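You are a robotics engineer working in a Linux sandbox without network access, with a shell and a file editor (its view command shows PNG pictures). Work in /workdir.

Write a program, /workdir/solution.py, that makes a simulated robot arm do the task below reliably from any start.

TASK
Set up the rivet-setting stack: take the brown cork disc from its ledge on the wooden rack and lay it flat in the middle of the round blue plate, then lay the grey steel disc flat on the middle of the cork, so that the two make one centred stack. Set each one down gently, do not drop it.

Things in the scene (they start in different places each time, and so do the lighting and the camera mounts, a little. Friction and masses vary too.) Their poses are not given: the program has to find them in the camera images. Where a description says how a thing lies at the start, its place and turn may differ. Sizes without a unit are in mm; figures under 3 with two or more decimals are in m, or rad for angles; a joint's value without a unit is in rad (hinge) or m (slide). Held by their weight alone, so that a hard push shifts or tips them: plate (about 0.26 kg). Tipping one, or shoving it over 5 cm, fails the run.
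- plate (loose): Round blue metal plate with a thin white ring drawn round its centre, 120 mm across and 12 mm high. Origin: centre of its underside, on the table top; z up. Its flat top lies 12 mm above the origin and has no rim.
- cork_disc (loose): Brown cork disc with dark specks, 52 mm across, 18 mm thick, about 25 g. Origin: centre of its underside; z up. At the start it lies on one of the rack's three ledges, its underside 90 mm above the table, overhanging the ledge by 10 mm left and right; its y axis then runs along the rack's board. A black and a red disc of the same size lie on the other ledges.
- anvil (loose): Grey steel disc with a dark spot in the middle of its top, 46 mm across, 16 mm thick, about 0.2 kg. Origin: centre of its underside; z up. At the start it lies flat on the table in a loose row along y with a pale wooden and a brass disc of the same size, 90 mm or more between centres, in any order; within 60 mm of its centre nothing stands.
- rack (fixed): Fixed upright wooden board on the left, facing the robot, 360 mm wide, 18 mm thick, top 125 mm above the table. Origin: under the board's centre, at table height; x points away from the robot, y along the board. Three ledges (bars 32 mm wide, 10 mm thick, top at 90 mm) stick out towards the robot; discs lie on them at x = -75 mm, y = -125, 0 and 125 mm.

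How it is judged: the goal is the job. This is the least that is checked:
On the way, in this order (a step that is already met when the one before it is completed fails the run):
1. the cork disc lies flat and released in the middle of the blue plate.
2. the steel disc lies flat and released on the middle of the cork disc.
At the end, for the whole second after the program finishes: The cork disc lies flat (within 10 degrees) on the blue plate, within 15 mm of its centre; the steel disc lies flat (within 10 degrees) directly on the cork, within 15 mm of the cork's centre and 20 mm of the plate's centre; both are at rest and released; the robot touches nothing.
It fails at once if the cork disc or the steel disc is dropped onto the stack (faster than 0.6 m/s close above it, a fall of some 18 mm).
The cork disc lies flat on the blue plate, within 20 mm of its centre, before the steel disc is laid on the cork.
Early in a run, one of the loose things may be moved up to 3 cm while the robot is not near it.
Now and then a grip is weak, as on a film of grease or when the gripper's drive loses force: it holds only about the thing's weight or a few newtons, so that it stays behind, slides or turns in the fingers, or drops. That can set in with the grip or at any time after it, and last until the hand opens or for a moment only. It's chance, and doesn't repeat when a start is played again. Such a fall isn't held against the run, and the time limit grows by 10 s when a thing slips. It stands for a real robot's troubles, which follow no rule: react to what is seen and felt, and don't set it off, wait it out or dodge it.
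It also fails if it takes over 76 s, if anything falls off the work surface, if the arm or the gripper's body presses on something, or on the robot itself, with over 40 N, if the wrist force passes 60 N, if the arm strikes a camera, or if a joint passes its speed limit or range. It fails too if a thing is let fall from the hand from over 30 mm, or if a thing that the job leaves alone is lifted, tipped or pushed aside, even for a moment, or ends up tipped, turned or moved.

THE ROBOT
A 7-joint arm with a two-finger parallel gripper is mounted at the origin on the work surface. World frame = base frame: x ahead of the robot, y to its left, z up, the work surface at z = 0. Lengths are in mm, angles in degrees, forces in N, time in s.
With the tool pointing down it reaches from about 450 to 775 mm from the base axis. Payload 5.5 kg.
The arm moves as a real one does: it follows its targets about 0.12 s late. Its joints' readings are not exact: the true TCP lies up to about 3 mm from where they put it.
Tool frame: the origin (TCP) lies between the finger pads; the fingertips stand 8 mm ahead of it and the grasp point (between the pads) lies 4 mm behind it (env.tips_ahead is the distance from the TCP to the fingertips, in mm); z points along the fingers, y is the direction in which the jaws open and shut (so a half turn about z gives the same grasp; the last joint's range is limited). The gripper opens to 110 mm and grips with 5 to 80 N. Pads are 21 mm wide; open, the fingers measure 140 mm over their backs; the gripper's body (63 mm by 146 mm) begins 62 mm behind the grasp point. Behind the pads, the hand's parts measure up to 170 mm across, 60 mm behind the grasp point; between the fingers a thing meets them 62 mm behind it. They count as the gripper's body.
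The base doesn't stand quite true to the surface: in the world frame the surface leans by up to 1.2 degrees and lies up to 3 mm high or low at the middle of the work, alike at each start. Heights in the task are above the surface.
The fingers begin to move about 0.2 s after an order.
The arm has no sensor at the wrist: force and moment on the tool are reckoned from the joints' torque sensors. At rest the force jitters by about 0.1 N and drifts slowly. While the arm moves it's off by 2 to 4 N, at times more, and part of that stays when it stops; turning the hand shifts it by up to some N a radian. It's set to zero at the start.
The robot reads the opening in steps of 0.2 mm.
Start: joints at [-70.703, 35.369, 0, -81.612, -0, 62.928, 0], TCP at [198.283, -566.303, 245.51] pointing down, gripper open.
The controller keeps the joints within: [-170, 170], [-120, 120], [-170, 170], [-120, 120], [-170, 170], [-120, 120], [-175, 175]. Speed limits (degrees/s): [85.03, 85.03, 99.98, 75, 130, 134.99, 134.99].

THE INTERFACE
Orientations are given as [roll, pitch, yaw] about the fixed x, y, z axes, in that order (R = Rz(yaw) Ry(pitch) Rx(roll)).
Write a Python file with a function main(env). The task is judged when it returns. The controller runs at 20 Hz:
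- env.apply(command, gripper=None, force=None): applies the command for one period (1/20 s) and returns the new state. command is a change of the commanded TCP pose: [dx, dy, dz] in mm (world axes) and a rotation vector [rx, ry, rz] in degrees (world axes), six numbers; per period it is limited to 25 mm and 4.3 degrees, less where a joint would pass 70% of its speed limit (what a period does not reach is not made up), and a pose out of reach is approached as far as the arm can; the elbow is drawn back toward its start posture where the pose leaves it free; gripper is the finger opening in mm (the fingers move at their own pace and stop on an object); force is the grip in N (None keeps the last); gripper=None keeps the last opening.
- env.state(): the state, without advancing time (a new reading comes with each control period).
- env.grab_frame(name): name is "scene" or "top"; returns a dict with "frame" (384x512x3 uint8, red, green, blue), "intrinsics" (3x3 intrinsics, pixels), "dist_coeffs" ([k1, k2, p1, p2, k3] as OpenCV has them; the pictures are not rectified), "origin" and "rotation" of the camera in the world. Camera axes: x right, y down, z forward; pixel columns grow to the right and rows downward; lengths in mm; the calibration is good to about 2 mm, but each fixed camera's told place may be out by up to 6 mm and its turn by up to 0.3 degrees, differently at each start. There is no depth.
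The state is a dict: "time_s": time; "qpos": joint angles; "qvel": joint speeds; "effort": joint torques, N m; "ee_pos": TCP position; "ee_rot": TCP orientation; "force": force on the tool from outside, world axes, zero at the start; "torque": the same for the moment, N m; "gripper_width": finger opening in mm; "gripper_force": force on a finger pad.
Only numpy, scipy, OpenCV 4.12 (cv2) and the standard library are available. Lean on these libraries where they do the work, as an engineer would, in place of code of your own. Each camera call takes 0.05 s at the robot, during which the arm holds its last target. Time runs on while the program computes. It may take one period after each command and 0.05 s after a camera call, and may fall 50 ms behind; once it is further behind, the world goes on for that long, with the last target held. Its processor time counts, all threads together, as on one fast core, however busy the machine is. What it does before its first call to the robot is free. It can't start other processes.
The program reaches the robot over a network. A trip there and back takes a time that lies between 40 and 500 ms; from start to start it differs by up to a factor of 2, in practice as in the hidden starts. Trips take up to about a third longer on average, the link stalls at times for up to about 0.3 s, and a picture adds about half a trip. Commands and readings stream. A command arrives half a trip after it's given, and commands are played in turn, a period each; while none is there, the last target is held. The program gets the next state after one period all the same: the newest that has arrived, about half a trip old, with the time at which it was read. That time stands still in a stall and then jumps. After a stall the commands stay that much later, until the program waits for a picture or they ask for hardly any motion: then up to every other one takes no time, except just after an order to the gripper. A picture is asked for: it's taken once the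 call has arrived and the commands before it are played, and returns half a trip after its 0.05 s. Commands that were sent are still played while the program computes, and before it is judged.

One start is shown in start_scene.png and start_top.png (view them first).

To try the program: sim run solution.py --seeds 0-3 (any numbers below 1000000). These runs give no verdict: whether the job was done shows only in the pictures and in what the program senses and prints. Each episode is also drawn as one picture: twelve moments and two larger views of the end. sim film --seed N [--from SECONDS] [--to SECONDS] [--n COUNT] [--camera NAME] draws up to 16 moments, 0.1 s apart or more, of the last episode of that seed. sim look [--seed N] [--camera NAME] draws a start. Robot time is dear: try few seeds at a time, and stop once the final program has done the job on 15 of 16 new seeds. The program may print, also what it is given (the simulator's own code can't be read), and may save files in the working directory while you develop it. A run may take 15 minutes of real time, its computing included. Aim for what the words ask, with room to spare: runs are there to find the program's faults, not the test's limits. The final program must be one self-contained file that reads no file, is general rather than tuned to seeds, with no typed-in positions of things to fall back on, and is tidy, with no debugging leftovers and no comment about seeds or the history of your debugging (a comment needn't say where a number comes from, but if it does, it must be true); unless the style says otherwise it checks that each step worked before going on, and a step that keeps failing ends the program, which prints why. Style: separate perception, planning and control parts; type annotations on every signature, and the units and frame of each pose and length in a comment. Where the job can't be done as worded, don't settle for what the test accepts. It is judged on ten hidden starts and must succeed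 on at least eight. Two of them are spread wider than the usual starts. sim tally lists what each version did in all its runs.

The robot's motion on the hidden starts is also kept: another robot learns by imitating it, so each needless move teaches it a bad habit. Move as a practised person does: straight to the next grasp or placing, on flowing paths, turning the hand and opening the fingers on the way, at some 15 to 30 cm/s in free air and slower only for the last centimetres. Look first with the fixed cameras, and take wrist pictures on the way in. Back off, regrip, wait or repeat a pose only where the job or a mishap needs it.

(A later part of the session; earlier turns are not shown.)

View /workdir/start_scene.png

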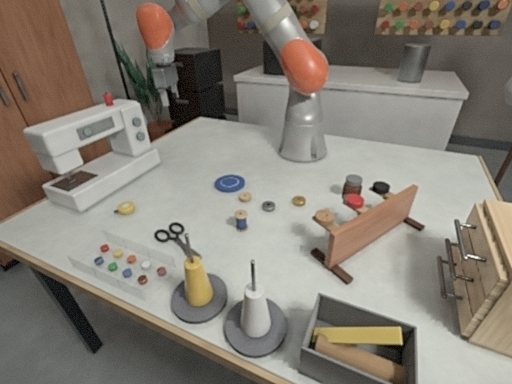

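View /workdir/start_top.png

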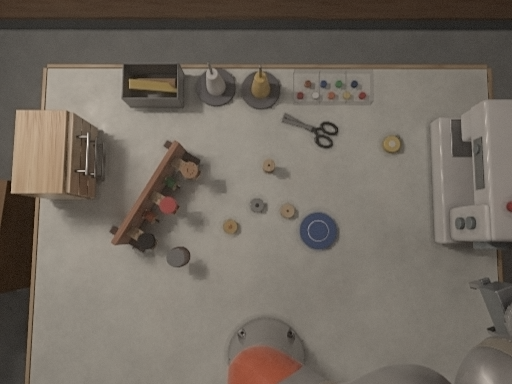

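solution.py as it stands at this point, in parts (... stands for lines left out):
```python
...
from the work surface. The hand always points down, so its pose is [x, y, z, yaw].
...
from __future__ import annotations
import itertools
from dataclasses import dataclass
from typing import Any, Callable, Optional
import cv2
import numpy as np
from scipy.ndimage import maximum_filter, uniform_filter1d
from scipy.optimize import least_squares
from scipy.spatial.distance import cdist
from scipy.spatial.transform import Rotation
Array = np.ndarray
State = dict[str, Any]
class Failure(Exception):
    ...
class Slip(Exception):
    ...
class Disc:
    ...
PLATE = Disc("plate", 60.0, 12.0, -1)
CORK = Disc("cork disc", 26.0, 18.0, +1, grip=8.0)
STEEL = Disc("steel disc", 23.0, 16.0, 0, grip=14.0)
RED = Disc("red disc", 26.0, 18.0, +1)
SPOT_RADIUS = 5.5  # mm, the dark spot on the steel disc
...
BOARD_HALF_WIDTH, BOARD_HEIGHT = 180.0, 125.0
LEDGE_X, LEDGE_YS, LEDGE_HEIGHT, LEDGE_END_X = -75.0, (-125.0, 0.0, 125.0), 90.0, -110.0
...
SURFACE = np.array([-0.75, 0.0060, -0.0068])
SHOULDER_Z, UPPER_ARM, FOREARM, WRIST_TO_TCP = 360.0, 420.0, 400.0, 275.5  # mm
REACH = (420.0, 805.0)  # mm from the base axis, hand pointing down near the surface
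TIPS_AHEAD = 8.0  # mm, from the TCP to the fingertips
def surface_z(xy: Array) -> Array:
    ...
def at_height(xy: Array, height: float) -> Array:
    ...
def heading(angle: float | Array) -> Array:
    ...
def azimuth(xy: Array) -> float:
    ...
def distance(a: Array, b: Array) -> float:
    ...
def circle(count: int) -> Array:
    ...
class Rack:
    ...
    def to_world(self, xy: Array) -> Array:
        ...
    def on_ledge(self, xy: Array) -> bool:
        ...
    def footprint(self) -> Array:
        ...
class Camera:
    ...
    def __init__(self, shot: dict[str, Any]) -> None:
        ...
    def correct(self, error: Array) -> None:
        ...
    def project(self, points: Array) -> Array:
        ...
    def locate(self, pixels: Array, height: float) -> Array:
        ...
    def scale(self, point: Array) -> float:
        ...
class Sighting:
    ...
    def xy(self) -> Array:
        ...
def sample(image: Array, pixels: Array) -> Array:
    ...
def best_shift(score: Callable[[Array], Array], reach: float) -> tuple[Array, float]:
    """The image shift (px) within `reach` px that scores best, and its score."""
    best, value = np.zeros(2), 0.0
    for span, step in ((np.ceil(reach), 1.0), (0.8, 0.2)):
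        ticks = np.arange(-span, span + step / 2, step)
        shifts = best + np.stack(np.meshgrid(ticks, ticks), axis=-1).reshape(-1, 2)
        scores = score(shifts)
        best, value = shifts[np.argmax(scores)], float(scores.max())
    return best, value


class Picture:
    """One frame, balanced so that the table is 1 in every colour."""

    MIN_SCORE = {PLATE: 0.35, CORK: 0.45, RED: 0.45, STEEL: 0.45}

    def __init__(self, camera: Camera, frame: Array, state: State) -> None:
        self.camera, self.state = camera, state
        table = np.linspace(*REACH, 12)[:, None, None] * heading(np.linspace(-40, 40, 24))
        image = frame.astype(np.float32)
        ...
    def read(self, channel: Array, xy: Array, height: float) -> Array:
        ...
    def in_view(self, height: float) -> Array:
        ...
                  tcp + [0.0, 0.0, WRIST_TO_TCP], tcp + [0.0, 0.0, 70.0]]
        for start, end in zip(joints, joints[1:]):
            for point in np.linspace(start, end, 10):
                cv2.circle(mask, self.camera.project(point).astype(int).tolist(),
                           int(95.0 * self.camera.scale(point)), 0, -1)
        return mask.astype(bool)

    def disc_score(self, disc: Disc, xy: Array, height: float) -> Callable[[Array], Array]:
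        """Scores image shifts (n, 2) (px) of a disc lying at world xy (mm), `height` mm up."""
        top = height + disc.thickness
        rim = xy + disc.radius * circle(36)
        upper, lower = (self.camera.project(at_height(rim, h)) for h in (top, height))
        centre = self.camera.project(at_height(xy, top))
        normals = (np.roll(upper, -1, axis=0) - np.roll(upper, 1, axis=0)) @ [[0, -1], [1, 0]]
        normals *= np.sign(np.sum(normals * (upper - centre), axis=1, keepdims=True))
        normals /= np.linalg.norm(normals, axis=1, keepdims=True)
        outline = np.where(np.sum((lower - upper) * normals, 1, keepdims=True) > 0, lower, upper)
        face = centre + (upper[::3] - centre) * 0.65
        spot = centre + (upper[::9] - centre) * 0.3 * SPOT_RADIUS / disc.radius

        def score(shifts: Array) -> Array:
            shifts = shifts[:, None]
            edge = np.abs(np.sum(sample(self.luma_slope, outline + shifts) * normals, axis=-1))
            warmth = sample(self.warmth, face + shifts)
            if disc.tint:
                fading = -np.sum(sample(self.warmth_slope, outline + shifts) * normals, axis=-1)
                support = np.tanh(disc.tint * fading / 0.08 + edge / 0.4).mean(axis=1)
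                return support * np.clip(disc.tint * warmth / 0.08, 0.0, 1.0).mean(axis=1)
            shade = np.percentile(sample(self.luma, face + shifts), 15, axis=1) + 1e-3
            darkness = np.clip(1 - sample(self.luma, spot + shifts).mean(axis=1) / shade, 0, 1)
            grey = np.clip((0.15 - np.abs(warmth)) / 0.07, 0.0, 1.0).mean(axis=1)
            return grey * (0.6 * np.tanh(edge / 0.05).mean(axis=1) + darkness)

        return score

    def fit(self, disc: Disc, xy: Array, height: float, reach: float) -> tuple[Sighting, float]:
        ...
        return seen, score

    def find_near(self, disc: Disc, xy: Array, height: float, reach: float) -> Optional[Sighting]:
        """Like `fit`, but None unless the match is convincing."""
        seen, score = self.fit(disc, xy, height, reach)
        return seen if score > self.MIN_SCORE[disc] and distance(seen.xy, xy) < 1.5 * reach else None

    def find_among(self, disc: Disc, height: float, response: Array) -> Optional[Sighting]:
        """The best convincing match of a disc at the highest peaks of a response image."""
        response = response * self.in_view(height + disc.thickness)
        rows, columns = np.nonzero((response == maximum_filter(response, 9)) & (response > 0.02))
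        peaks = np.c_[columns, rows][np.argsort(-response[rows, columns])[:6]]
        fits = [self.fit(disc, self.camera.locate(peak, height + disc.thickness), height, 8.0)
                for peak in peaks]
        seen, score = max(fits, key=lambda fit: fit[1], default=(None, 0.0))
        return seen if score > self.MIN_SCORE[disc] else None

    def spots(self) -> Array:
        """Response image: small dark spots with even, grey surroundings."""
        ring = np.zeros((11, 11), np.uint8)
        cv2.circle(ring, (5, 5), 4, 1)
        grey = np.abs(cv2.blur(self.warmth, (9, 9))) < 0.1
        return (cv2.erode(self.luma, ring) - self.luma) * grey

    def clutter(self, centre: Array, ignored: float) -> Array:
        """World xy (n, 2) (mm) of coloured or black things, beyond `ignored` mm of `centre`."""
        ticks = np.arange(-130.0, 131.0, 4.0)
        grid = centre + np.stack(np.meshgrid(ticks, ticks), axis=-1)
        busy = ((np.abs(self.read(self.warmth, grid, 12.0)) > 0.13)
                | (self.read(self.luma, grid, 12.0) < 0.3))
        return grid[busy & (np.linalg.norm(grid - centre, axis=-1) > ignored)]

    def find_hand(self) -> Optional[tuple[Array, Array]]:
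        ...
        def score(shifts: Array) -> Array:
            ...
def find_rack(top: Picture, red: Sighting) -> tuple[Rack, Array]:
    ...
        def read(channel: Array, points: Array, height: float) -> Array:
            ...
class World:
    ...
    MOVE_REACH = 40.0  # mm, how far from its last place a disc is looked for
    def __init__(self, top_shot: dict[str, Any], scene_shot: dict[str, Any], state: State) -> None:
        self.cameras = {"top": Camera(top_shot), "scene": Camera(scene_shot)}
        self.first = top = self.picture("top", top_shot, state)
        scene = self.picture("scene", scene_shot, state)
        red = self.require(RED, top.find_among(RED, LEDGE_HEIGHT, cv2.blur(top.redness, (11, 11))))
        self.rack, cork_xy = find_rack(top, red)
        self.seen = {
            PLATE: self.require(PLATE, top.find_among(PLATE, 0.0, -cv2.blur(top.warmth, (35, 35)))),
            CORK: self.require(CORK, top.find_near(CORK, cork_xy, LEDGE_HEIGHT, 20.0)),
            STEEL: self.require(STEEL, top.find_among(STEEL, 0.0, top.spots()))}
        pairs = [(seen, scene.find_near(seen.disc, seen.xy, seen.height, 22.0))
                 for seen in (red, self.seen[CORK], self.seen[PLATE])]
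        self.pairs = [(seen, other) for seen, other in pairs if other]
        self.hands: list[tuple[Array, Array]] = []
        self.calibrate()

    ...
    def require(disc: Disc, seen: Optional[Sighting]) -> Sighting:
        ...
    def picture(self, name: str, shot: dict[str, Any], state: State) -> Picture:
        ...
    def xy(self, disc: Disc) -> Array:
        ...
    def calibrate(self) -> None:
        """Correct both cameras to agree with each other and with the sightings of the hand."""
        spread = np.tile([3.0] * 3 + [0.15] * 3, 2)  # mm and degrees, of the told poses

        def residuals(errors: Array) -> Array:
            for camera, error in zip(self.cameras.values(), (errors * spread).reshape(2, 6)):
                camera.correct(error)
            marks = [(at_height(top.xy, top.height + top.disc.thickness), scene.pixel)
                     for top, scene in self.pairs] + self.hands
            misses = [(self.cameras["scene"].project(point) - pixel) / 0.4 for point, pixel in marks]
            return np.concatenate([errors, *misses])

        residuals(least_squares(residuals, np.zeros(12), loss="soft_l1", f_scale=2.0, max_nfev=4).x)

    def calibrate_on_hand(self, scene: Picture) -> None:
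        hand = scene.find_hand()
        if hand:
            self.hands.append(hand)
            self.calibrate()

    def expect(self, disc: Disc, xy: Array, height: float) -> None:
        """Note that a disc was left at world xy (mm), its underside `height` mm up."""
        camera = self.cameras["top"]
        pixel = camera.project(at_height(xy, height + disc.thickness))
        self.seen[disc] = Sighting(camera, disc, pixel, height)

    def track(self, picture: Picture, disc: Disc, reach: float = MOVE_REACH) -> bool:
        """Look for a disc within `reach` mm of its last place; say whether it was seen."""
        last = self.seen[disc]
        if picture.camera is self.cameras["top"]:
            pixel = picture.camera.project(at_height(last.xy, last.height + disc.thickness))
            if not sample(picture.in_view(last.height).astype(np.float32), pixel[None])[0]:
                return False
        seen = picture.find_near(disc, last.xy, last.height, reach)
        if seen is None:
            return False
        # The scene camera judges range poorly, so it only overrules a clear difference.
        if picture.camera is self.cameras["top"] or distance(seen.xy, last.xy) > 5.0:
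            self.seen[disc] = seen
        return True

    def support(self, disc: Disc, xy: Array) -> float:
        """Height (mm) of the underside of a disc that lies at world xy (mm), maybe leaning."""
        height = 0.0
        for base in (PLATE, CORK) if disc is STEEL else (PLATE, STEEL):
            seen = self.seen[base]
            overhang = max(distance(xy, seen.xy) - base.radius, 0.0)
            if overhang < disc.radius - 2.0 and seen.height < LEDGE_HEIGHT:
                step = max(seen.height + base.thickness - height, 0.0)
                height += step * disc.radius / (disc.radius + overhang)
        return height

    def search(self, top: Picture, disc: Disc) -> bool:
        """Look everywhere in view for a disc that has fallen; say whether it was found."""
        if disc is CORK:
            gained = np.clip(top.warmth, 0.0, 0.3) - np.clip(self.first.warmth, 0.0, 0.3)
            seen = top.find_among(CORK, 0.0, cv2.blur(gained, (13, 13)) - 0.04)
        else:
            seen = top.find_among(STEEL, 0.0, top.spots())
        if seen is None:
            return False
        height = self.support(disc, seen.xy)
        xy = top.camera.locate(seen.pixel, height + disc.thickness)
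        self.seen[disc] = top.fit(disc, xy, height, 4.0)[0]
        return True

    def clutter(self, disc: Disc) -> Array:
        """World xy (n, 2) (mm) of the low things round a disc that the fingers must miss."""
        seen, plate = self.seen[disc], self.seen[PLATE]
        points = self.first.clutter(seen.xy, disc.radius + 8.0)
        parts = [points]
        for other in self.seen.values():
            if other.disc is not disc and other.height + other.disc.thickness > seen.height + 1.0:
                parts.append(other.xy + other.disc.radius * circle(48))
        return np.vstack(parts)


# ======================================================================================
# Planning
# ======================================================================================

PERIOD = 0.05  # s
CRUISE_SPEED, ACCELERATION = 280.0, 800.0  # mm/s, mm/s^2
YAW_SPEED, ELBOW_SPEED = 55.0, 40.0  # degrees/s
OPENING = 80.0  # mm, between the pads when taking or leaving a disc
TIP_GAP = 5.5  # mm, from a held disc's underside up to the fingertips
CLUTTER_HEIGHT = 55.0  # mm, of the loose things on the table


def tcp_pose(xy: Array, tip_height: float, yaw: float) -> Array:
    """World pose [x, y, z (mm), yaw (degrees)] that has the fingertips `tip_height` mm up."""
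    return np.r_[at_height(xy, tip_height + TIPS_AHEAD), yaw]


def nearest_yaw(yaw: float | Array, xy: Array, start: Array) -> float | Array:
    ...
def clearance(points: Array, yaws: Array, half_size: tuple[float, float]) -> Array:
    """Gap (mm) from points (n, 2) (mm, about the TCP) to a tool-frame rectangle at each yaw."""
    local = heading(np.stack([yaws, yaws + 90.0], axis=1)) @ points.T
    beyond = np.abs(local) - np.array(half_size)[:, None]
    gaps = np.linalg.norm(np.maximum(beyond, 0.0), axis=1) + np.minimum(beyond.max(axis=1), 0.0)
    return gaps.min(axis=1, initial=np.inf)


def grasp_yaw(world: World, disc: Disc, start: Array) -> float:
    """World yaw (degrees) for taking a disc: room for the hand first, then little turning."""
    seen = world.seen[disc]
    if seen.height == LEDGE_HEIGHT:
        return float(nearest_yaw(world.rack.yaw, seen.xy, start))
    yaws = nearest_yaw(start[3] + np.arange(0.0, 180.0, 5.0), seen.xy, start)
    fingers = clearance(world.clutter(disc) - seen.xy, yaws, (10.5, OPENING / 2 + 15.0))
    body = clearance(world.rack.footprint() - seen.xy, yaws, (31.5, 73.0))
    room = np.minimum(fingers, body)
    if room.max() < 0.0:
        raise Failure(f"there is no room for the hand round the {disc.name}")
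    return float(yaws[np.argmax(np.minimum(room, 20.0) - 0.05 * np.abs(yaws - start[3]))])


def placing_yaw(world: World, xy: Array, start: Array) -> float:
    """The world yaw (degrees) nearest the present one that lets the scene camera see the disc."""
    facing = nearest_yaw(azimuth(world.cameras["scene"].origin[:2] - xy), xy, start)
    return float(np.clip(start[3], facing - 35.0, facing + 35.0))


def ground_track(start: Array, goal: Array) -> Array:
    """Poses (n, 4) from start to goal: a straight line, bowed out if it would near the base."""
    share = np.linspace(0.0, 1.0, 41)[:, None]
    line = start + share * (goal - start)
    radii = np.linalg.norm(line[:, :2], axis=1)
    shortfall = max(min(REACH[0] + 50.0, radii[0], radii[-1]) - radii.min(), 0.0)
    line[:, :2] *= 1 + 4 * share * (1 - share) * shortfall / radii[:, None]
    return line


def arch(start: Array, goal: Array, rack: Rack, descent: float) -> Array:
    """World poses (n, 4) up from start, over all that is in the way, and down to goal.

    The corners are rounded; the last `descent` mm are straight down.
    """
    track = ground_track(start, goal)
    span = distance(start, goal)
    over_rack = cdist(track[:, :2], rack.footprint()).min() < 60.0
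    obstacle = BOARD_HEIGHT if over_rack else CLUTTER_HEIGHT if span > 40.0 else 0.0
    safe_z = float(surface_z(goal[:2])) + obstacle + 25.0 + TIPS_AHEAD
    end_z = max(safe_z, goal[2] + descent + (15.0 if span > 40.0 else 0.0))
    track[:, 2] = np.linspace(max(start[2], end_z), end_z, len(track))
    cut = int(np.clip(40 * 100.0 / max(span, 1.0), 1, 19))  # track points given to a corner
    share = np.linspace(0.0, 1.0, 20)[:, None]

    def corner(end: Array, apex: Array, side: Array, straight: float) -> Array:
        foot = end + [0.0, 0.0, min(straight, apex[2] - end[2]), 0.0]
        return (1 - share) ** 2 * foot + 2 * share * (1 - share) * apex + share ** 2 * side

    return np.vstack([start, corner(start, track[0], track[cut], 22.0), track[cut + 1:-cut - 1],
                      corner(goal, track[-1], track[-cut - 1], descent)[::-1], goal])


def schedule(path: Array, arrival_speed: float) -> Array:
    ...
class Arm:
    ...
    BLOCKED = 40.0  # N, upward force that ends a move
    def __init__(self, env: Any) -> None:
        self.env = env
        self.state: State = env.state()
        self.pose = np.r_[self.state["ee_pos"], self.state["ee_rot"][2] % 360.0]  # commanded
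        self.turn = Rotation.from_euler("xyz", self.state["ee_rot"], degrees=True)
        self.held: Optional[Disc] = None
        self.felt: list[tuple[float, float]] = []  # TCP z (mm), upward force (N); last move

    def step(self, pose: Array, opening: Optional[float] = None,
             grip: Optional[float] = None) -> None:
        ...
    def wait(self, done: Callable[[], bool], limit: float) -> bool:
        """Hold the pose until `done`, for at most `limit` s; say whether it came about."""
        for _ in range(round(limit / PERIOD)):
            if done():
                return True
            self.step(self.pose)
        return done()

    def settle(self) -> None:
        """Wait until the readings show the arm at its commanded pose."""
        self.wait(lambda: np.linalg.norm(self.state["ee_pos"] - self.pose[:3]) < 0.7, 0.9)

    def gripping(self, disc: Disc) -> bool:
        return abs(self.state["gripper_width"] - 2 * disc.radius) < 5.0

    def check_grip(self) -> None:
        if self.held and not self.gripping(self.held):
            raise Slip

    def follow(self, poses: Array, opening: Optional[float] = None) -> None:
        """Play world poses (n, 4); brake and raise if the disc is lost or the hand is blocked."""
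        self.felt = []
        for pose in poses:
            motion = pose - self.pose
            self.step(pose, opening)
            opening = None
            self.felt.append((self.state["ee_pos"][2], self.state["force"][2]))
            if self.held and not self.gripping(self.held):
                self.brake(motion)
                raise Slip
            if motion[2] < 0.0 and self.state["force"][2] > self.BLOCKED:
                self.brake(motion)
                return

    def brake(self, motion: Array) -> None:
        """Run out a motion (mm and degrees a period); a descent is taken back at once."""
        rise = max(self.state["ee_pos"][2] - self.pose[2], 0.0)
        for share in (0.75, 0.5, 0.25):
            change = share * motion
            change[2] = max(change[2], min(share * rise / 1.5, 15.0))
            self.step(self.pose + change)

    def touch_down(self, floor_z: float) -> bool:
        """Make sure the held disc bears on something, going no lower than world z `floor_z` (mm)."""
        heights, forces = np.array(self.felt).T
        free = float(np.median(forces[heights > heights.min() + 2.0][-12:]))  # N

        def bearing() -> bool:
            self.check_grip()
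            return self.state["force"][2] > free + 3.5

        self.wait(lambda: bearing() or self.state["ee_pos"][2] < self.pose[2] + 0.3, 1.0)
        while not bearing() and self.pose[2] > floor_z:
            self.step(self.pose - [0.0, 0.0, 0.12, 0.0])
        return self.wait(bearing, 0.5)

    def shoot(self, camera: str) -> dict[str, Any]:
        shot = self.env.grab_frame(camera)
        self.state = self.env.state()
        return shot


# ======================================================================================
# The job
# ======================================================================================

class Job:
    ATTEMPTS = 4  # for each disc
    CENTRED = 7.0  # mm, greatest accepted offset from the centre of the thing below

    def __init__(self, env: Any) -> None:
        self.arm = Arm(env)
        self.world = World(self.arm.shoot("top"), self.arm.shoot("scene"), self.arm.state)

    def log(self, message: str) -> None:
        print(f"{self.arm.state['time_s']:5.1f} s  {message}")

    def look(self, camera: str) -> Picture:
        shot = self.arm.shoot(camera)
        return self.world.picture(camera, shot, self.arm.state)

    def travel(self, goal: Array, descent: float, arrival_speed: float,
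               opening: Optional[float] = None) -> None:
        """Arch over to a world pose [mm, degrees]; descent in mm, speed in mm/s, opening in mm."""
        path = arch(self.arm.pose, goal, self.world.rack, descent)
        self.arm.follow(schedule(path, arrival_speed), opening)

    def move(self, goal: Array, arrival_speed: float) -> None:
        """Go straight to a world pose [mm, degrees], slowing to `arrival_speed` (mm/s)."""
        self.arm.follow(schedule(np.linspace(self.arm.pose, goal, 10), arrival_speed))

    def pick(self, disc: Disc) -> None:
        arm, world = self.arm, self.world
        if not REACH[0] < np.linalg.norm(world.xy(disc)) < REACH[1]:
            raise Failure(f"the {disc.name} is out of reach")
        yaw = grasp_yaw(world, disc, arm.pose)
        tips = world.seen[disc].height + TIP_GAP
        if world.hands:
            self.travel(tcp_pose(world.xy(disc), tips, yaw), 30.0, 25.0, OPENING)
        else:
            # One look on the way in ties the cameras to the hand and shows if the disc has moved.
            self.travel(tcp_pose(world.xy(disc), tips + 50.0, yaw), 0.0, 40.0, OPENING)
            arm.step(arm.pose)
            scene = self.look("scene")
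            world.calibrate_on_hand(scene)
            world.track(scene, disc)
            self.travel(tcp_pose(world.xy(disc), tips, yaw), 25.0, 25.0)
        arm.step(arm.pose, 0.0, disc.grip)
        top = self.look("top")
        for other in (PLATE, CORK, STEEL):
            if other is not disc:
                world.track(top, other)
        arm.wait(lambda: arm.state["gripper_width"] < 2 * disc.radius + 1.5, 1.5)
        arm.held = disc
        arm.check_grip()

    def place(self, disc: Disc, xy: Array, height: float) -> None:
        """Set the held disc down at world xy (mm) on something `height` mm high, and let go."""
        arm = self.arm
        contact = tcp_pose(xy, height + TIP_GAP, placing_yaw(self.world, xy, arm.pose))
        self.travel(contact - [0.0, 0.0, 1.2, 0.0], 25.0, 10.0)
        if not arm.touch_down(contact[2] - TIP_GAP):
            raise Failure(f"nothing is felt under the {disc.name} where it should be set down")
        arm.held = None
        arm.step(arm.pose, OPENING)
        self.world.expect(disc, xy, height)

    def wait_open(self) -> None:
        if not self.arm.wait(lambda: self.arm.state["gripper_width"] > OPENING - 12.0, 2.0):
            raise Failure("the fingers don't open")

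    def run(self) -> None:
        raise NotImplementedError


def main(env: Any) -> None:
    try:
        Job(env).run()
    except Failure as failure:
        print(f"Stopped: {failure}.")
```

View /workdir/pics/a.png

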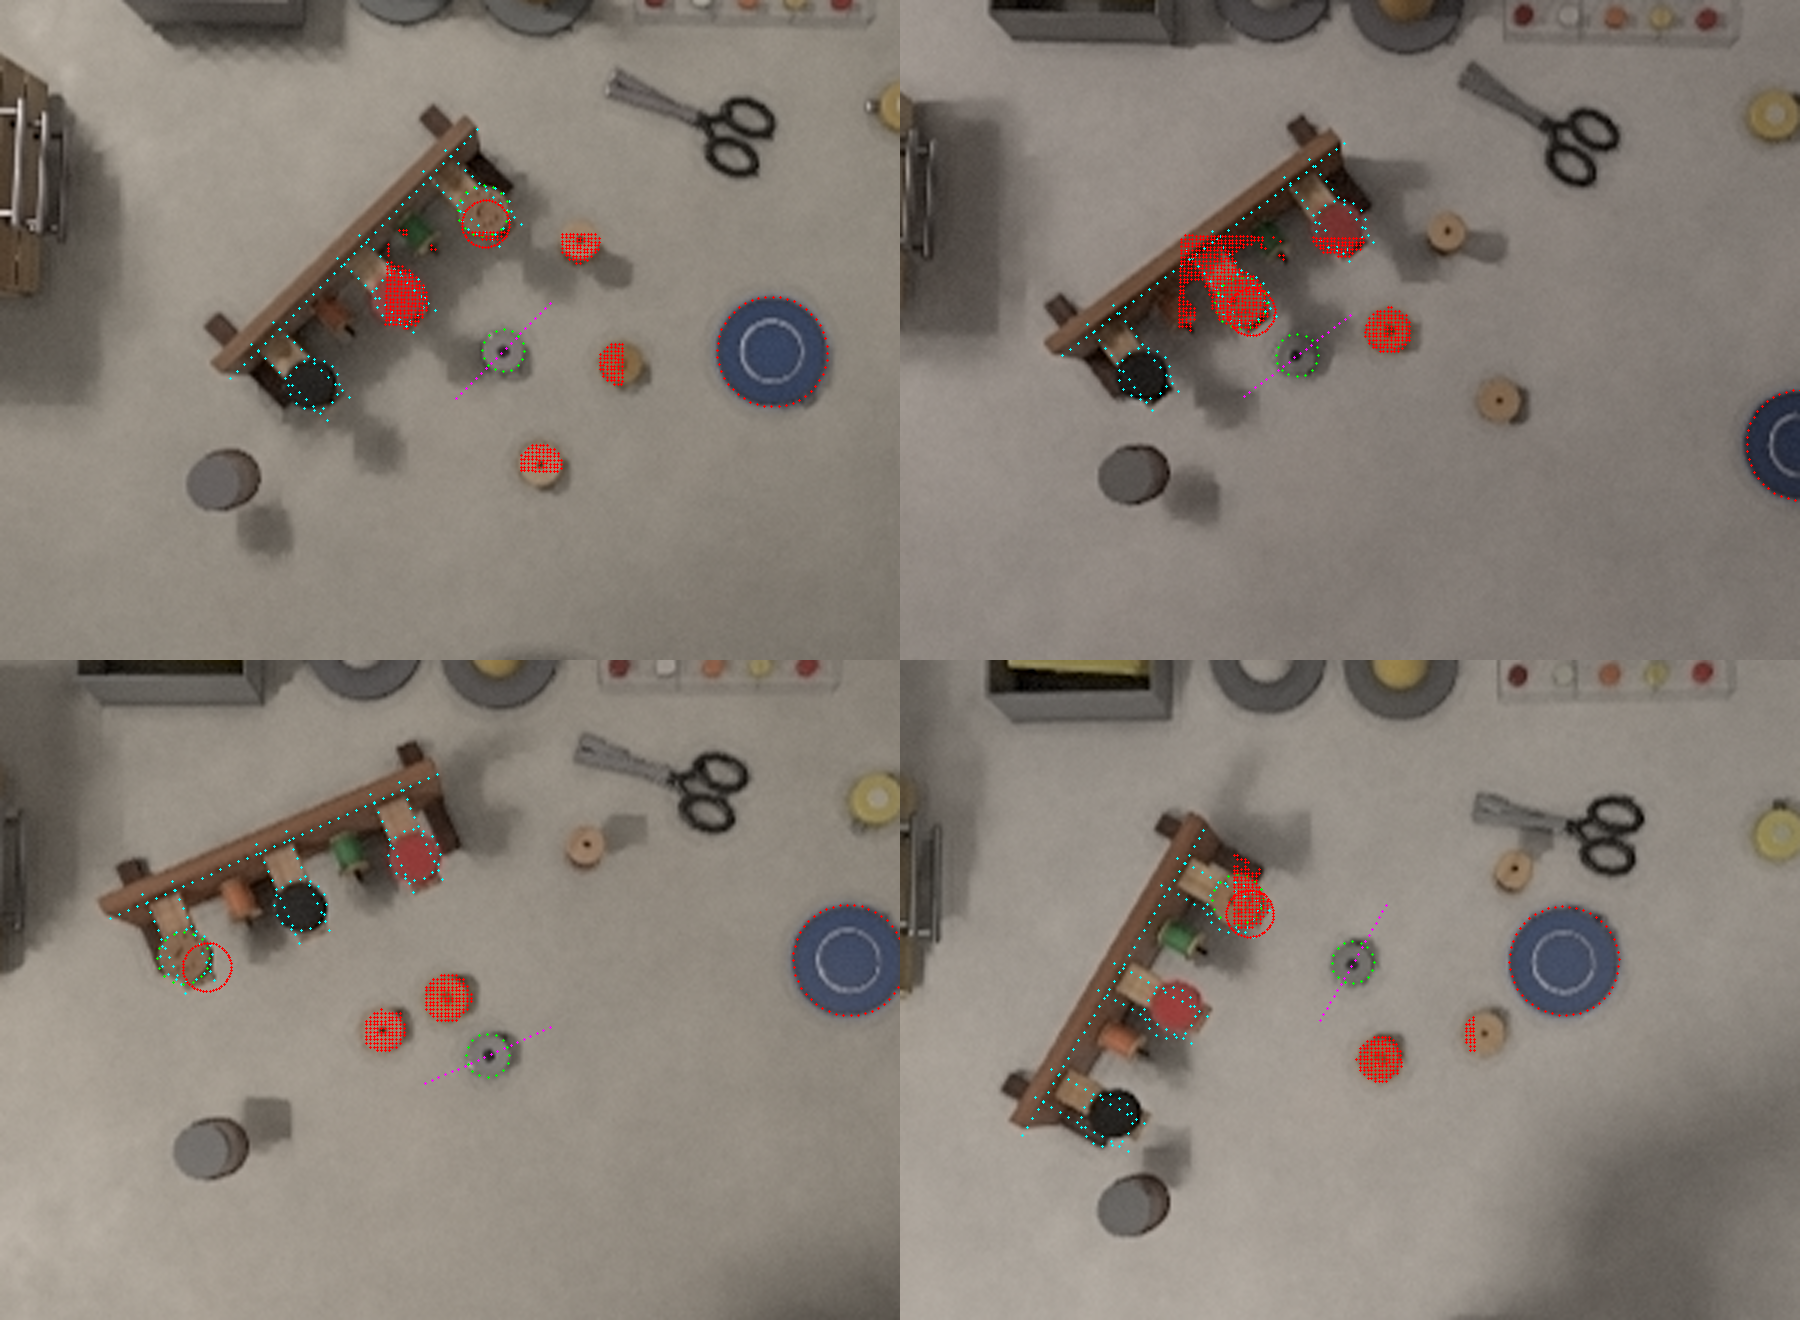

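```bash
cd /workdir; cat > ed.py <<'E'
s=open('solution.py').read()
def rep(a,b):
    global s
    assert s.count(a)==1,(s.count(a),a)
    s=s.replace(a,b)
def between(a,b,new):
    global s
    i=s.index(a);j=s.index(b,i); s=s[:i]+new+s[j:]
rep("{PLATE: 0.35, CORK: 0.45, RED: 0.45, STEEL: 0.45}","{PLATE: 0.35, CORK: 0.4, RED: 0.4, STEEL: 0.7}")
between("    def find_among(","    def spots(",'''    def find_among(self, disc: Disc, height: float, response: Array,
                   min_score: Optional[float] = None) -> Optional[Sighting]:
        """The best convincing match of a disc at the highest peaks of a response image."""
        response = response * self.in_view(height + disc.thickness)
        rows, columns = np.nonzero((response == maximum_filter(response, 9)) & (response > 0.02))
        peaks = np.c_[columns, rows][np.argsort(-response[rows, columns])[:4]]
        fits = [self.fit(disc, self.camera.locate(peak, height + disc.thickness), height, 8.0)
                for peak in peaks]
        seen, score = max(fits, key=lambda fit: fit[1], default=(None, 0.0))
        return seen if score > (min_score or self.MIN_SCORE[disc]) else None

    def rims(self, disc: Disc) -> Array:
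        """Response image, from above: closed edges of the size of a disc on the table."""
        radius = disc.radius * self.camera.scale(np.array([np.mean(REACH), 0.0, disc.thickness]))
        ring = np.abs(np.hypot(*np.mgrid[-12:13, -12:13]) - radius) < 0.7
        edges = np.tanh(np.linalg.norm(self.luma_slope, axis=-1) / 0.05)
        return cv2.filter2D(edges, -1, ring / ring.sum())

''')
rep("of coloured or black things, beyond","of brownish or black things, beyond")
rep('''((np.abs(self.read(self.warmth, grid, 12.0)) > 0.13)
                | (self.read(self.luma, grid, 12.0) < 0.3))''','(self.read(self.warmth, grid, 12.0) > 0.13) | (self.read(self.luma, grid, 12.0) < 0.3)')
rep("        self.rack, cork_xy = find_rack(top, red)\n","""        self.rack, cork_xy = find_rack(top, red)
        self.red = red
""")
rep("""        residuals(least_squares(residuals, np.zeros(12), loss="soft_l1", f_scale=2.0, max_nfev=4).x)
""","""        before = self.red.xy
        residuals(least_squares(residuals, np.zeros(12), method="lm", xtol=1e-2, ftol=1e-2).x)
        self.rack = Rack(self.rack.origin + self.red.xy - before, self.rack.yaw)
""")
between("    def track(","    def support(",'''    def track(self, picture: Picture, disc: Disc, reach: float = MOVE_REACH) -> bool:
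        """Look for a disc within `reach` mm of its last place; say whether it was seen."""
        last = self.seen[disc]
        from_above = picture.camera is self.cameras["top"]
        if from_above and not picture.shows(last):
            return False
        seen = picture.find_near(disc, last.xy, last.height, reach)
        # The scene camera judges range poorly, so it only overrules a clear difference.
        if seen and (from_above or distance(seen.xy, last.xy) > 5.0):
            self.seen[disc] = seen
        return seen is not None

''')
rep("    def disc_score(",'''    def shows(self, seen: Sighting) -> bool:
        """Whether the place of a sighting is clear of the arm."""
        height = seen.height + seen.disc.thickness
        return bool(self.read(self.in_view(height).astype(np.float32), seen.xy[None], height)[0])

    def disc_score(''')
between("    def search(","# ====",'''    def search(self, top: Picture, disc: Disc) -> bool:
        """Look everywhere in view for a disc that has fallen; say whether it was found."""
        last = self.seen[disc]
        if last.height == LEDGE_HEIGHT and top.shows(last):
            seen = top.find_near(disc, last.xy, LEDGE_HEIGHT, self.MOVE_REACH)
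            if seen and self.rack.on_ledge(seen.xy):
                self.seen[disc] = seen
                return True
        if disc is CORK:
            gained = np.clip(top.warmth, 0.0, 0.3) - np.clip(self.first.warmth, 0.0, 0.3)
            seen = top.find_among(CORK, 0.0, cv2.blur(gained, (13, 13)) - 0.04)
        else:  # by its spot, or else, upside down, as a rim that was not there before
            seen = (top.find_among(STEEL, 0.0, top.spots())
                    or top.find_among(STEEL, 0.0, top.rims(STEEL) - self.first.rims(STEEL), 0.45))
        if seen is None:
            return False
        height = self.support(disc, seen.xy)
        xy = top.camera.locate(seen.pixel, height + disc.thickness)
        self.seen[disc] = top.fit(disc, xy, height, 4.0)[0]
        return True

    def clutter(self, disc: Disc) -> Array:
        """World xy (n, 2) (mm) of the things round a disc that the fingers must miss."""
        seen = self.seen[disc]
        rims = [other.xy + other.disc.radius * circle(48) for other in self.seen.values()
                if other is not seen and other.height + other.disc.thickness > seen.height + 1.0]
        return np.vstack([self.first.clutter(seen.xy, disc.radius + 8.0), *rims])

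    def offset(self, disc: Disc, base: Disc) -> float:
        """How far (mm) a disc is from the centre of `base`; infinite unless it lies on it."""
        rise = self.seen[disc].height - self.seen[base].height
        return distance(self.xy(disc), self.xy(base)) if abs(rise - base.thickness) < 1.0 else np.inf


''')
rep('''"""Gap (mm) from points (n, 2) (mm, about the TCP) to a tool-frame rectangle at each yaw."""
    local = heading(np.stack([yaws, yaws + 90.0], axis=1)) @ points.T''','''"""Gap (mm) from points (..., n, 2) (mm, about the TCP) to a tool-frame rectangle, by yaw."""
    local = heading(np.stack([yaws, yaws + 90.0], axis=1)) @ points.swapaxes(-1, -2)''')
rep("yaws, (10.5, OPENING / 2 + 15.0))","yaws, FINGERS)")
rep("yaws, (31.5, 73.0))","yaws, BODY)")
rep("room.max() < 0.0","room.max() < -3.0")
rep("CLUTTER_HEIGHT = 55.0  # mm, of the loose things on the table\n","""FINGERS, BODY = (10.5, OPENING / 2 + 15.0), (31.5, 73.0)  # mm, half sizes, tool x and y
OVER_TABLE, OVER_RACK = 90.0, BOARD_HEIGHT + 22.0  # mm, heights of the fingertips on the way
""")
between("    track = ground_track(start, goal)","    share = np.linspace(0.0, 1.0, 20)",'''    track = ground_track(start, goal)
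    span = distance(start, goal)
    end_z = goal[2] + descent
    track[:, 2] = np.linspace(max(start[2], end_z), end_z, len(track))
    if span > 45.0:
        by_rack = clearance(rack.footprint() - track[:, None, :2], track[:, 3], FINGERS) < 15.0
        needed = np.where(by_rack, OVER_RACK, OVER_TABLE) + TIPS_AHEAD + surface_z(track[:, :2])
        ramps = np.max(needed - 0.3 * cdist(track[:, :2], track[:, :2]), axis=1)
        track[:, 2] = uniform_filter1d(np.maximum(track[:, 2], ramps), 5, mode="nearest")
    cut = int(np.clip(40 * 80.0 / max(span, 1.0), 1, 19))  # track points given to a corner
''')
rep("min(straight, apex[2] - end[2]), 0.0]","np.clip(apex[2] - end[2], 0.0, straight), 0.0]")
between("    def gripping(","    def follow(",'''    def gripping(self, disc: Disc) -> bool:
        return abs(self.state["gripper_width"] - 2 * disc.radius) < 5.0

''')
rep("""                self.brake(motion)
                raise Slip
""","""                self.brake(motion)
                if not self.wait(lambda: self.state["gripper_width"] < 8.0, 1.5):
                    raise Failure(f"the {self.held.name} is wedged askew between the fingers")
                raise Slip
""")
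between("    def settle(","    def gripping(","")
between("    def touch_down(","    def shoot(",'''    def touch_down(self, floor_z: float) -> bool:
        """End a descent with the disc bearing on something, above world z `floor_z` (mm)."""
        free = float(np.percentile(self.felt[-20:], 40))  # N

        def bearing() -> bool:
            return self.state["force"][2] > free + 4.0

        self.wait(lambda: bearing() or self.state["ee_pos"][2] < self.pose[2] + 0.2, 1.0)
        while not bearing() and self.pose[2] > floor_z:
            self.step(self.pose - [0.0, 0.0, 0.12, 0.0])
        return self.wait(bearing, 0.4)

''')
rep("self.felt: list[tuple[float, float]] = []  # TCP z (mm), upward force (N); last move","self.felt: list[float] = []  # N, upward force in each period of the last move")
rep('self.felt.append((self.state["ee_pos"][2], self.state["force"][2]))','self.felt.append(self.state["force"][2])')
rep('''                self.brake(motion)
                return
''','''                self.brake(motion)
                raise Failure("the hand is blocked on its way down")
''')
between("class Job:","def main(",'''class Job:
    """Moves one disc after another until the stack is seen to be right."""

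    ATTEMPTS = 4  # for each disc
    CENTRED, STILL_CENTRED = 7.0, 10.0  # mm off centre: cork just laid; finished stack

    def __init__(self, env: Any) -> None:
        self.arm = Arm(env)
        self.world = World(self.arm.shoot("top"), self.arm.shoot("scene"), self.arm.state)
        self.free_place = self.world.seen[STEEL]  # where the steel disc can be put aside
        self.first_approach = True

    def log(self, message: str) -> None:
        print(f"{self.arm.state['time_s']:5.1f} s  {message}")

    def look(self, camera: str) -> Picture:
        shot = self.arm.shoot(camera)
        return self.world.picture(camera, shot, self.arm.state)

    def travel(self, goal: Array, descent: float, arrival_speed: float,
               opening: Optional[float] = None) -> None:
        """Arch over to a world pose [mm, degrees]; descent in mm, speed in mm/s, opening in mm."""
        path = arch(self.arm.pose, goal, self.world.rack, descent)
        self.arm.follow(schedule(path, arrival_speed), opening)

    def move(self, goal: Array, arrival_speed: float) -> None:
        """Go straight to a world pose [mm, degrees], slowing to `arrival_speed` (mm/s)."""
        self.arm.follow(schedule(np.linspace(self.arm.pose, goal, 10), arrival_speed))

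    def rise(self, tip_height: float) -> None:
        """Lift the hand until the fingertips are at least `tip_height` mm above the surface."""
        goal = tcp_pose(self.arm.pose[:2], tip_height, self.arm.pose[3])
        if goal[2] > self.arm.pose[2]:
            self.move(goal, 60.0)

    def wait_open(self) -> None:
        if not self.arm.wait(lambda: self.arm.state["gripper_width"] > OPENING - 12.0, 2.0):
            raise Failure("the fingers don't open")

    def approach(self, disc: Disc) -> None:
        """Bring the open fingers round a disc."""
        arm, world = self.arm, self.world
        if not REACH[0] < np.linalg.norm(world.xy(disc)) < REACH[1]:
            raise Failure(f"the {disc.name} is out of reach")
        tips = world.seen[disc].height + TIP_GAP
        here = tcp_pose(world.xy(disc), tips, arm.pose[3])
        if np.linalg.norm(here - arm.pose) < 12.0:
            self.move(here, 25.0)
            return
        yaw = grasp_yaw(world, disc, arm.pose)
        if self.first_approach:
            # One look on the way in ties the cameras to the hand and shows if the disc has moved.
            self.first_approach = False
            self.travel(tcp_pose(world.xy(disc), tips + 45.0, yaw), 0.0, 30.0, OPENING)
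            arm.step(arm.pose)
            scene = self.look("scene")
            world.calibrate_on_hand(scene)
            world.track(scene, disc)
        self.travel(tcp_pose(world.xy(disc), tips, yaw), 27.0, 25.0)

    def grasp(self, disc: Disc) -> None:
        """Close on a disc; while the fingers move, see where it has to go."""
        arm = self.arm
        arm.step(arm.pose, 0.0, disc.grip)
        top = self.look("top")
        for other in (PLATE, STEEL if disc is CORK else CORK):
            self.world.track(top, other)
        arm.wait(lambda: arm.state["gripper_width"] < 2 * disc.radius + 1.5, 1.5)
        if not arm.gripping(disc):
            raise Slip
        arm.held = disc

    def set_down(self, disc: Disc, xy: Array, height: float) -> None:
        """Carry the held disc to world xy (mm), lay it on something `height` mm high, let go."""
        arm = self.arm
        yaw = placing_yaw(self.world, xy, arm.pose) if disc is CORK else arm.pose[3]
        contact = tcp_pose(xy, height + TIP_GAP, yaw)
        self.travel(contact - [0.0, 0.0, 1.0, 0.0], 25.0, 10.0)
        if not arm.touch_down(contact[2] - TIP_GAP + 1.5):
            self.log(f"no contact felt under the {disc.name}; the cameras will decide")
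        arm.held = None
        arm.step(arm.pose, OPENING)
        self.world.expect(disc, xy, height)

    def check_cork(self) -> None:
        """While the fingers open, see how the cork lies, and where the steel disc is now."""
        world = self.world
        steel_seen = world.track(self.look("top"), STEEL)
        scene = self.look("scene")
        world.calibrate_on_hand(scene)
        world.track(scene, PLATE)
        if not steel_seen:
            world.track(scene, STEEL)
        self.wait_open()
        if not world.track(scene, CORK, 15.0):
            self.find_again(CORK)

    def check_steel(self) -> None:
        """Draw back from the steel disc and see how it lies."""
        self.wait_open()
        self.rise(OVER_TABLE + 25.0)
        if not self.world.track(self.look("scene"), STEEL, 15.0):
            self.find_again(STEEL)

    def find_again(self, disc: Disc) -> None:
        """Find a disc that was lost, moving the arm out of the top view only if need be."""
        arm, world = self.arm, self.world
        arm.held = None
        if arm.pose[2] < OVER_TABLE:
            arm.step(arm.pose, OPENING)
            self.wait_open()
            self.rise(OVER_TABLE)
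        arm.step(arm.pose, OPENING)
        if world.track(self.look("scene"), disc, 10.0):
            return
        for view in (None, *viewing_poses(arm.pose)):
            if view is not None:
                self.travel(view, 0.0, 60.0)
            top = self.look("top")
            world.track(top, PLATE)
            if world.search(top, disc):
                if disc is STEEL and world.offset(STEEL, CORK) > CORK.radius:
                    world.search(top, CORK)  # the fall may have knocked it
                return
        raise Failure(f"the {disc.name} is not seen lying flat anywhere within reach")

    def next_move(self) -> Optional[tuple[Disc, Optional[Disc]]]:
        """The disc to move and the disc to lay it on (None: aside); None when all is done."""
        world = self.world
        steel_on_plate = world.seen[STEEL].height > 0.0
        if world.offset(CORK, PLATE) > (self.STILL_CENTRED if steel_on_plate else self.CENTRED):
            return (STEEL, None) if steel_on_plate else (CORK, PLATE)
        return (STEEL, CORK) if world.offset(STEEL, CORK) > self.STILL_CENTRED else None

    def transfer(self, disc: Disc, base: Optional[Disc]) -> None:
        self.approach(disc)
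        self.grasp(disc)
        if base:
            self.set_down(disc, self.world.xy(base), self.world.seen[base].height + base.thickness)
        else:
            self.set_down(disc, self.free_place.xy, 0.0)
        self.check_cork() if disc is CORK else self.check_steel()

    def run(self) -> None:
        attempts = {CORK: 0, STEEL: 0}
        while move := self.next_move():
            disc, base = move
            attempts[disc] += 1
            if attempts[disc] > self.ATTEMPTS:
                raise Failure(f"the {disc.name} is not in place after {self.ATTEMPTS} attempts")
            try:
                self.transfer(disc, base)
                self.log(f"laid the {disc.name} " + (f"on the {base.name}" if base else "aside"))
            except Slip:
                self.log(f"the {disc.name} slipped from the fingers")
                self.find_again(disc)
        self.rise(OVER_TABLE)
        self.log(f"done: cork {self.world.offset(CORK, PLATE):.1f} mm off the plate's centre")


''')
rep("def ground_track(",'''def viewing_poses(start: Array) -> list[Array]:
    """World poses that uncover the place under `start` for the top camera: near, then far."""
    here = azimuth(start)
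    turns = (-38.0, -70.0 - here) if here > -15.0 else (38.0, 55.0 - here)
    return [tcp_pose(500.0 * heading(here + turn), 200.0, start[3] + turn) for turn in turns]


def ground_track(''')
open('solution.py','w').write(s)
E
python3 ed.py
cat > tail.py <<'E'

# ---- development wrapper ----
import pickle as _pk, time as _tm
class _Env:
    def __init__(s,e): s.e=e; s.L=[]; s.F=[]; s.job=None; s.hook=None
    def state(s): return s.e.state()
    def apply(s,c,g=None,f=None):
        if s.hook: g,f=s.hook(s,g,f)
        st=s.e.apply(c,g,f); s.L.append((np.array(c),g,f,st,s.job.arm.pose.copy() if s.job else None)); return st
    def grab_frame(s,n):
        fr=s.e.grab_frame(n); s.F.append((n,fr,s.e.state())); return fr
HOOK=None
def main(env):
    np.set_printoptions(suppress=True,precision=1)
    e=_Env(env); e.hook=HOOK
    ot=World.track
    def tr(w,p,d,reach=40.0):
        b=w.xy(d); h=w.seen[d].height; r=ot(w,p,d,reach)
        if VERB:
            s,sc=p.fit(d,w.xy(d),h,3)
            print(f"   {p.state['time_s']:.1f} track",'top' if p.camera is w.cameras['top'] else 'scn',d.name,r,b,s.xy-b,round(sc,2))
        return r
    World.track=tr
    oc=World.calibrate_on_hand
    def ca(w,sc):
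        b=w.xy(CORK);n=len(w.hands);oc(w,sc);print('   hand',len(w.hands)>n,w.xy(CORK)-b,w.hands and w.hands[-1][1]-sc.camera.project(w.hands[-1][0]))
    World.calibrate_on_hand=ca
    od=Arm.touch_down
    def td(a,fl):
        r=od(a,fl); print('   touch',r,'ee',round(a.state['ee_pos'][2]-fl-4,1),'cmd',round(a.pose[2]-fl-4,1),'F',round(a.state['force'][2],1),round(np.percentile(a.felt[-20:],40),1)); return r
    Arm.touch_down=td
    try:
        e.job=j=Job(e); print('   rack',round(j.world.rack.yaw),'pairs',len(j.world.pairs),{k.name:v.xy for k,v in j.world.seen.items()}); j.run()
    except Failure as f: print('Stopped',f)
    finally:
        _pk.dump((e.L,e.F),open('data/r%d.pkl'%int(abs(e.F[0][1]['origin'][0]*1000)),'wb')); print('   log r%d'%int(abs(e.F[0][1]['origin'][0]*1000)))
VERB=True
E
cat solution.py tail.py > dev.py; OMP_NUM_THREADS=1 python3 t1.py | grep -v yaw | head -9; sim run dev.py --seeds 0-3
```

```text
0.105 47 {'plate': (array([ 457.5, -248.2]), 0.77), 'cork disc': (array([591.1,  68.5]), 0.51), 'steel disc': (array([451.8,  45.5]), 1.09)}
   resid [array([-0.2,  0. ]), array([-0.3, -0.2]), array([1. , 0.8])] [0.81, 0.56, 0.61] [-3.8  3.1]
   raw [array([1.7, 4.2]), array([1.4, 4.3]), array([3.3, 6.6])]
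0.100 38 {'plate': (array([ 375.7, -417.3]), 0.68), 'cork disc': (array([512.8, 187. ]), 0.61), 'steel disc': (array([465.9, 135.3]), 1.0)}
   resid [array([-0.5, -0.6]), array([-0. , -0.2]), array([1.6, 3.1])] [0.7, 0.56, 0.52] [-4.8 -0. ]
   raw [array([-1.8,  4.3]), array([-0.6,  4.1]), array([ 1.9, 14. ])]
0.101 24 {'plate': (array([ 520.6, -355.7]), 0.74), 'cork disc': (array([517.7, 335.4]), 0.6), 'steel disc': (array([420.6,  33.7]), 1.0)}
   resid [array([-1.4, -0.3]), array([ 0. , -0.1]), array([1.1, 0.9])] [0.73, 0.51, 0.8] [-1.7  0.9]
   raw [array([-15.2,  -4.3]), array([-14.8,  -2.9]), array([-12.4,  -5.4])]
seed 0: ran (36.83 s, 0.07 s of it while the program computed)
  peaks (forces smoothed over 0.04 s; joint_speed as a share of its limit): {'wrist_N': 24.01, 'joint_speed': 0.52}
  printed:
       rack 24 pairs 3 {'plate': array([ 520.6, -355.7]), 'cork disc': array([517.7, 335.4]), 'steel disc': array([420.6,  33.7])}
       hand True [3.2 1.1] [-0.  -0.3]
       5.0 track scn cork disc True [520.9 336.5] [ 1.1 -0.4] 0.54
       6.0 track top plate True [ 523.5 -354.2] [ 9.8 12.6] 0.73
       6.0 track top steel disc True [423.8  35. ] [-0.  -0.6] 0.96
       touch True ee -0.6 cmd -1.0 F 6.9 -1.0
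       10.3 track top steel disc True [423.8  34.4] [0.  0.6] 0.99
       hand True [ 0.8 -0.8] [0.2 0. ]
       10.6 track scn plate True [ 534.1 -342.3] [-0.3  0.7] 0.38
       10.6 track scn cork disc True [ 534.1 -342.3] [ 9.5 11.3] 0.54
     10.6 s  laid the cork disc on the plate
       11.7 track top plate False [ 534.1 -342.3] [-2.6  1.4] 0.06
       11.7 track top steel disc True [424.4  34.5] [-0.  -0.6] 1.0
       touch True ee -0.4 cmd -1.0 F 10.3 -0.8
       13.3 track top steel disc True [424.4  33.8] [-0.6  0.6] 0.99
       hand True [-0.1 -0.3] [0.1 0.1]
       13.6 track scn plate False [ 534.1 -342.6] [0.8 1.5] 0.31
       13.6 track scn cork disc True [ 534.1 -342.6] [-7.1  2.6] 0.63
     13.6 s  laid the cork disc on the plate
       14.3 track top plate False [ 534.1 -342.6] [-2.6  2. ] 0.11
       14.3 track top steel disc True [423.7  34.3] [0. 0.] 0.98
       touch True ee -0.2 cmd -1.0 F 13.2 -0.6
       15.9 track top steel disc True [423.7  34.3] [-0.  -0.6] 0.99
       hand True [0. 0.] [-0.  0.]
       16.2 track scn plate False [ 534.1 -342.6] [-0.3  0.7] 0.34
       16.2 track scn cork disc True [ 534.1 -342.6] [-0.4  4.2] 0.61
     16.2 s  laid the cork disc on the plate
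       18.9 track top plate True [ 534.1 -342.6] [0.  0.6] 0.66
       18.9 track top cork disc True [ 534.1 -342.6] [-7.7 -0.4] 0.79
       touch True ee -0.1 cmd -1.0 F 15.7 -2.9
       23.4 track scn steel disc False [ 526.4 -343. ] [1.1 0.9] 0.65
       23.8 track scn steel disc False [ 526.4 -343. ] [1.  4.5] 0.66
       24.1 track top plate False [ 534.1 -342. ] [0.7 0.6] 0.58
     24.1 s  laid the steel disc on the cork disc
       26.9 track top plate True [ 534.1 -342. ] [0. 0.] 0.73
       26.9 track top steel disc True [619.2 171.9] [1.3 1.3] 0.83
     27.2 s  the cork disc slipped from the fingers
       29.1 track scn cork disc False [ 143.6 -545.9] [ 9. 15.] 0.0
       29.5 track top plate True [ 534.1 -342. ] [0. 0.] 0.73
       31.8 track top plate True [ 534.1 -342. ] [0. 0.] 0.73
       35.5 track top plate True [ 534.1 -342. ] [0. 0.] 0.71
    Stopped the cork disc is not seen lying flat anywhere within reach
       log r399210
seed 1: ran (37.13 s, 0.07 s of it while the program computed)
  peaks (forces smoothed over 0.04 s; joint_speed as a share of its limit): {'wrist_N': 28.47, 'joint_speed': 0.38}
  printed:
       rack 59 pairs 3 {'plate': array([ 525.3, -148.6]), 'cork disc': array([584.5, 195.3]), 'steel disc': array([527.6,  82.6])}
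       hand True [ 2.  -2.2] [ 0.1 -0.1]
       4.6 track scn cork disc True [586.5 193.1] [ 0.2 -0.5] 0.7
       5.6 track top plate True [ 527.4 -150.8] [ -9.6 -18.1] 0.74
       5.6 track top steel disc False [529.7  80.4] [ 8.4 -8.7] 0.46
       touch True ee -0.5 cmd -1.0 F 5.8 -0.3
       8.8 track top steel disc True [529.7  80.4] [-2.6  2. ] 0.99
       hand True [ 0.6 -1.1] [0.4 0.1]
       9.1 track scn plate True [ 518.4 -170. ] [-9.5 -5.7] 0.39
       9.1 track scn cork disc True [ 518.4 -170. ] [1.6 5.7] 0.7
      9.1 s  laid the cork disc on the plate
       9.7 track top plate False [ 508.9 -175.7] [0.2 8.5] 0.03
       9.7 track top steel disc True [527.7  81.4] [ 0.7 -0. ] 1.02
       touch True ee -0.2 cmd -1.0 F 8.5 -0.3
       11.3 track top steel disc True [528.3  81.4] [ 1.9 -2. ] 1.03
       hand True [-0.2 -0.4] [0.3 0.3]
       11.7 track scn plate False [ 508.5 -176.5] [4.5 1.9] 0.34
       11.7 track scn cork disc True [ 508.8 -176.1] [0.3 2.6] 0.76
     11.7 s  laid the cork disc on the plate
       13.9 track top plate True [ 508.5 -176.5] [7.3 3.7] 0.71
       13.9 track top cork disc True [ 508.8 -176.1] [-2.  -1.2] 0.91
       touch True ee -0.3 cmd -1.0 F 17.2 -2.3
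       17.8 track scn steel disc True [ 506.8 -177.3] [ 0.3 -0.6] 0.75
     17.8 s  laid the steel disc on the cork disc
       19.0 track top plate False [ 515.9 -172.8] [2.1 4.5] 0.09
       19.0 track top cork disc False [ 506.8 -177.3] [8.6 8.1] 0.31
     19.9 s  the steel disc slipped from the fingers
       20.2 track scn steel disc True [ 506.8 -177.3] [-1.6  0.6] 0.75
       21.6 track top plate False [ 515.9 -172.8] [2.1 4.5] 0.09
       21.6 track top cork disc False [ 506.8 -177.3] [8.6 8.1] 0.3
       touch True ee -0.2 cmd -1.0 F 25.3 -2.0
       25.7 track scn steel disc True [530.1  79. ] [-0.7 -0.9] 0.95
     25.7 s  laid the steel disc aside
       27.8 track top plate False [ 515.9 -172.8] [2.1 6.5] 0.08
       27.8 track top steel disc True [530.1  79. ] [-0.6  0.7] 1.03
       touch True ee -0.2 cmd -1.0 F 9.5 0.3
       29.4 track top steel disc True [529.4  79.7] [0. 0.] 1.03
       hand True [-0.2  0. ] [-0.1  0.2]
       29.7 track scn plate True [ 515.6 -172.8] [-3.4 -1.2] 0.37
       29.7 track scn cork disc True [ 515.6 -172.8] [-0.2  3.8] 0.75
     29.7 s  laid the cork disc on the plate
       31.9 track top plate True [ 515.6 -172.8] [2.  2.6] 0.74
       31.9 track top cork disc True [ 515.6 -172.8] [-2.6  1.4] 0.9
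       touch True ee -0.2 cmd -1.0 F 10.9 -2.3
       35.7 track scn steel disc True [ 513.  -171.4] [-1.3 -0. ] 0.77
     35.7 s  laid the steel disc on the cork disc
     35.7 s  done: cork 4.8 mm off the plate's centre
       log r381637
seed 2: ran (13.87 s, 0.07 s of it while the program computed)
  peaks (forces smoothed over 0.04 s; joint_speed as a share of its limit): {'wrist_N': 15.02, 'joint_speed': 0.38}
  printed:
       rack 38 pairs 3 {'plate': array([ 375.7, -417.3]), 'cork disc': array([512.8, 187. ]), 'steel disc': array([465.9, 135.3])}
       hand True [-2.  -0.2] [-0.   0.2]
       4.5 track scn cork disc True [510.9 186.8] [0. 0.] 0.61
       5.6 track top plate True [ 373.7 -417.6] [0. 0.] 0.62
       5.6 track top steel disc False [463.8 135.1] [ 6.6 -2.5] 0.2
       touch True ee -0.4 cmd -1.0 F 10.8 -0.6
       9.5 track top steel disc True [463.8 135.1] [10.  30.9] 1.11
       hand True [ 0.3 -1.4] [0.3 0.2]
       9.9 track scn plate False [ 374. -419.] [1.1 1.9] 0.27
       9.9 track scn cork disc True [ 374. -419.] [ 3.4 10.9] 0.72
      9.9 s  laid the cork disc on the plate
       10.7 track top plate False [ 374. -419.] [1.2 4.6] 0.16
       10.7 track top steel disc True [474. 165.] [0. 0.] 1.1
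       touch True ee -0.2 cmd -1.0 F 9.2 -0.9
       12.2 track top steel disc True [474. 165.] [0. 0.] 1.11
       hand True [ 0.1 -0.5] [0.3 0.1]
       12.5 track scn plate False [ 374.1 -419.5] [2.9 2.2] 0.27
       12.5 track scn cork disc True [ 374.1 -419.5] [-2.8  2.1] 0.7
     12.5 s  laid the cork disc on the plate
    Stopped there is no room for the hand round the steel disc
       log r393049
seed 3: ran (15.54 s, 0.08 s of it while the program computed)
  peaks (forces smoothed over 0.04 s; joint_speed as a share of its limit): {'wrist_N': 28.76, 'joint_speed': 0.42}
  printed:
       rack 47 pairs 3 {'plate': array([ 457.5, -248.2]), 'cork disc': array([591.1,  68.5]), 'steel disc': array([451.8,  45.5])}
       hand True [-3.   0.4] [-0.1  0.2]
       4.0 track scn cork disc True [588.2  68.9] [-0.9 -0.4] 0.56
       4.9 track top plate True [ 454.5 -247.9] [-19.7   0.4] 0.68
       4.9 track top steel disc False [448.8  45.8] [ 8.6 -3.1] 0.26
       touch True ee -0.4 cmd -1.0 F 6.4 -1.8
       7.9 track top steel disc True [448.8  45.8] [0. 0.] 1.12
       hand True [ 0.8 -1.7] [0.7 0.1]
       8.1 track scn plate True [ 435.6 -249.2] [-0.3  0.7] 0.36
       8.1 track scn cork disc True [ 435.6 -249.2] [1.3 4.5] 0.72
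      8.1 s  laid the cork disc on the plate
       10.3 track top plate True [ 435.6 -249.2] [0. 0.] 0.76
       10.3 track top cork disc True [ 435.6 -249.2] [-3.9  2.5] 0.86
       touch True ee -0.3 cmd -1.0 F 21.1 -3.9
       14.2 track scn steel disc True [ 431.7 -246.6] [1.3 0.8] 0.91
     14.2 s  laid the steel disc on the cork disc
     14.2 s  done: cork 4.7 mm off the plate's centre
       log r406076
seed 0 drawn, picture: /workdir/pics/film_14_0.png
seed 1 drawn, picture: /workdir/pics/film_14_1.png
seed 2 drawn, picture: /workdir/pics/film_14_2.png
seed 3 drawn, picture: /workdir/pics/film_14_3.png
4 run
```

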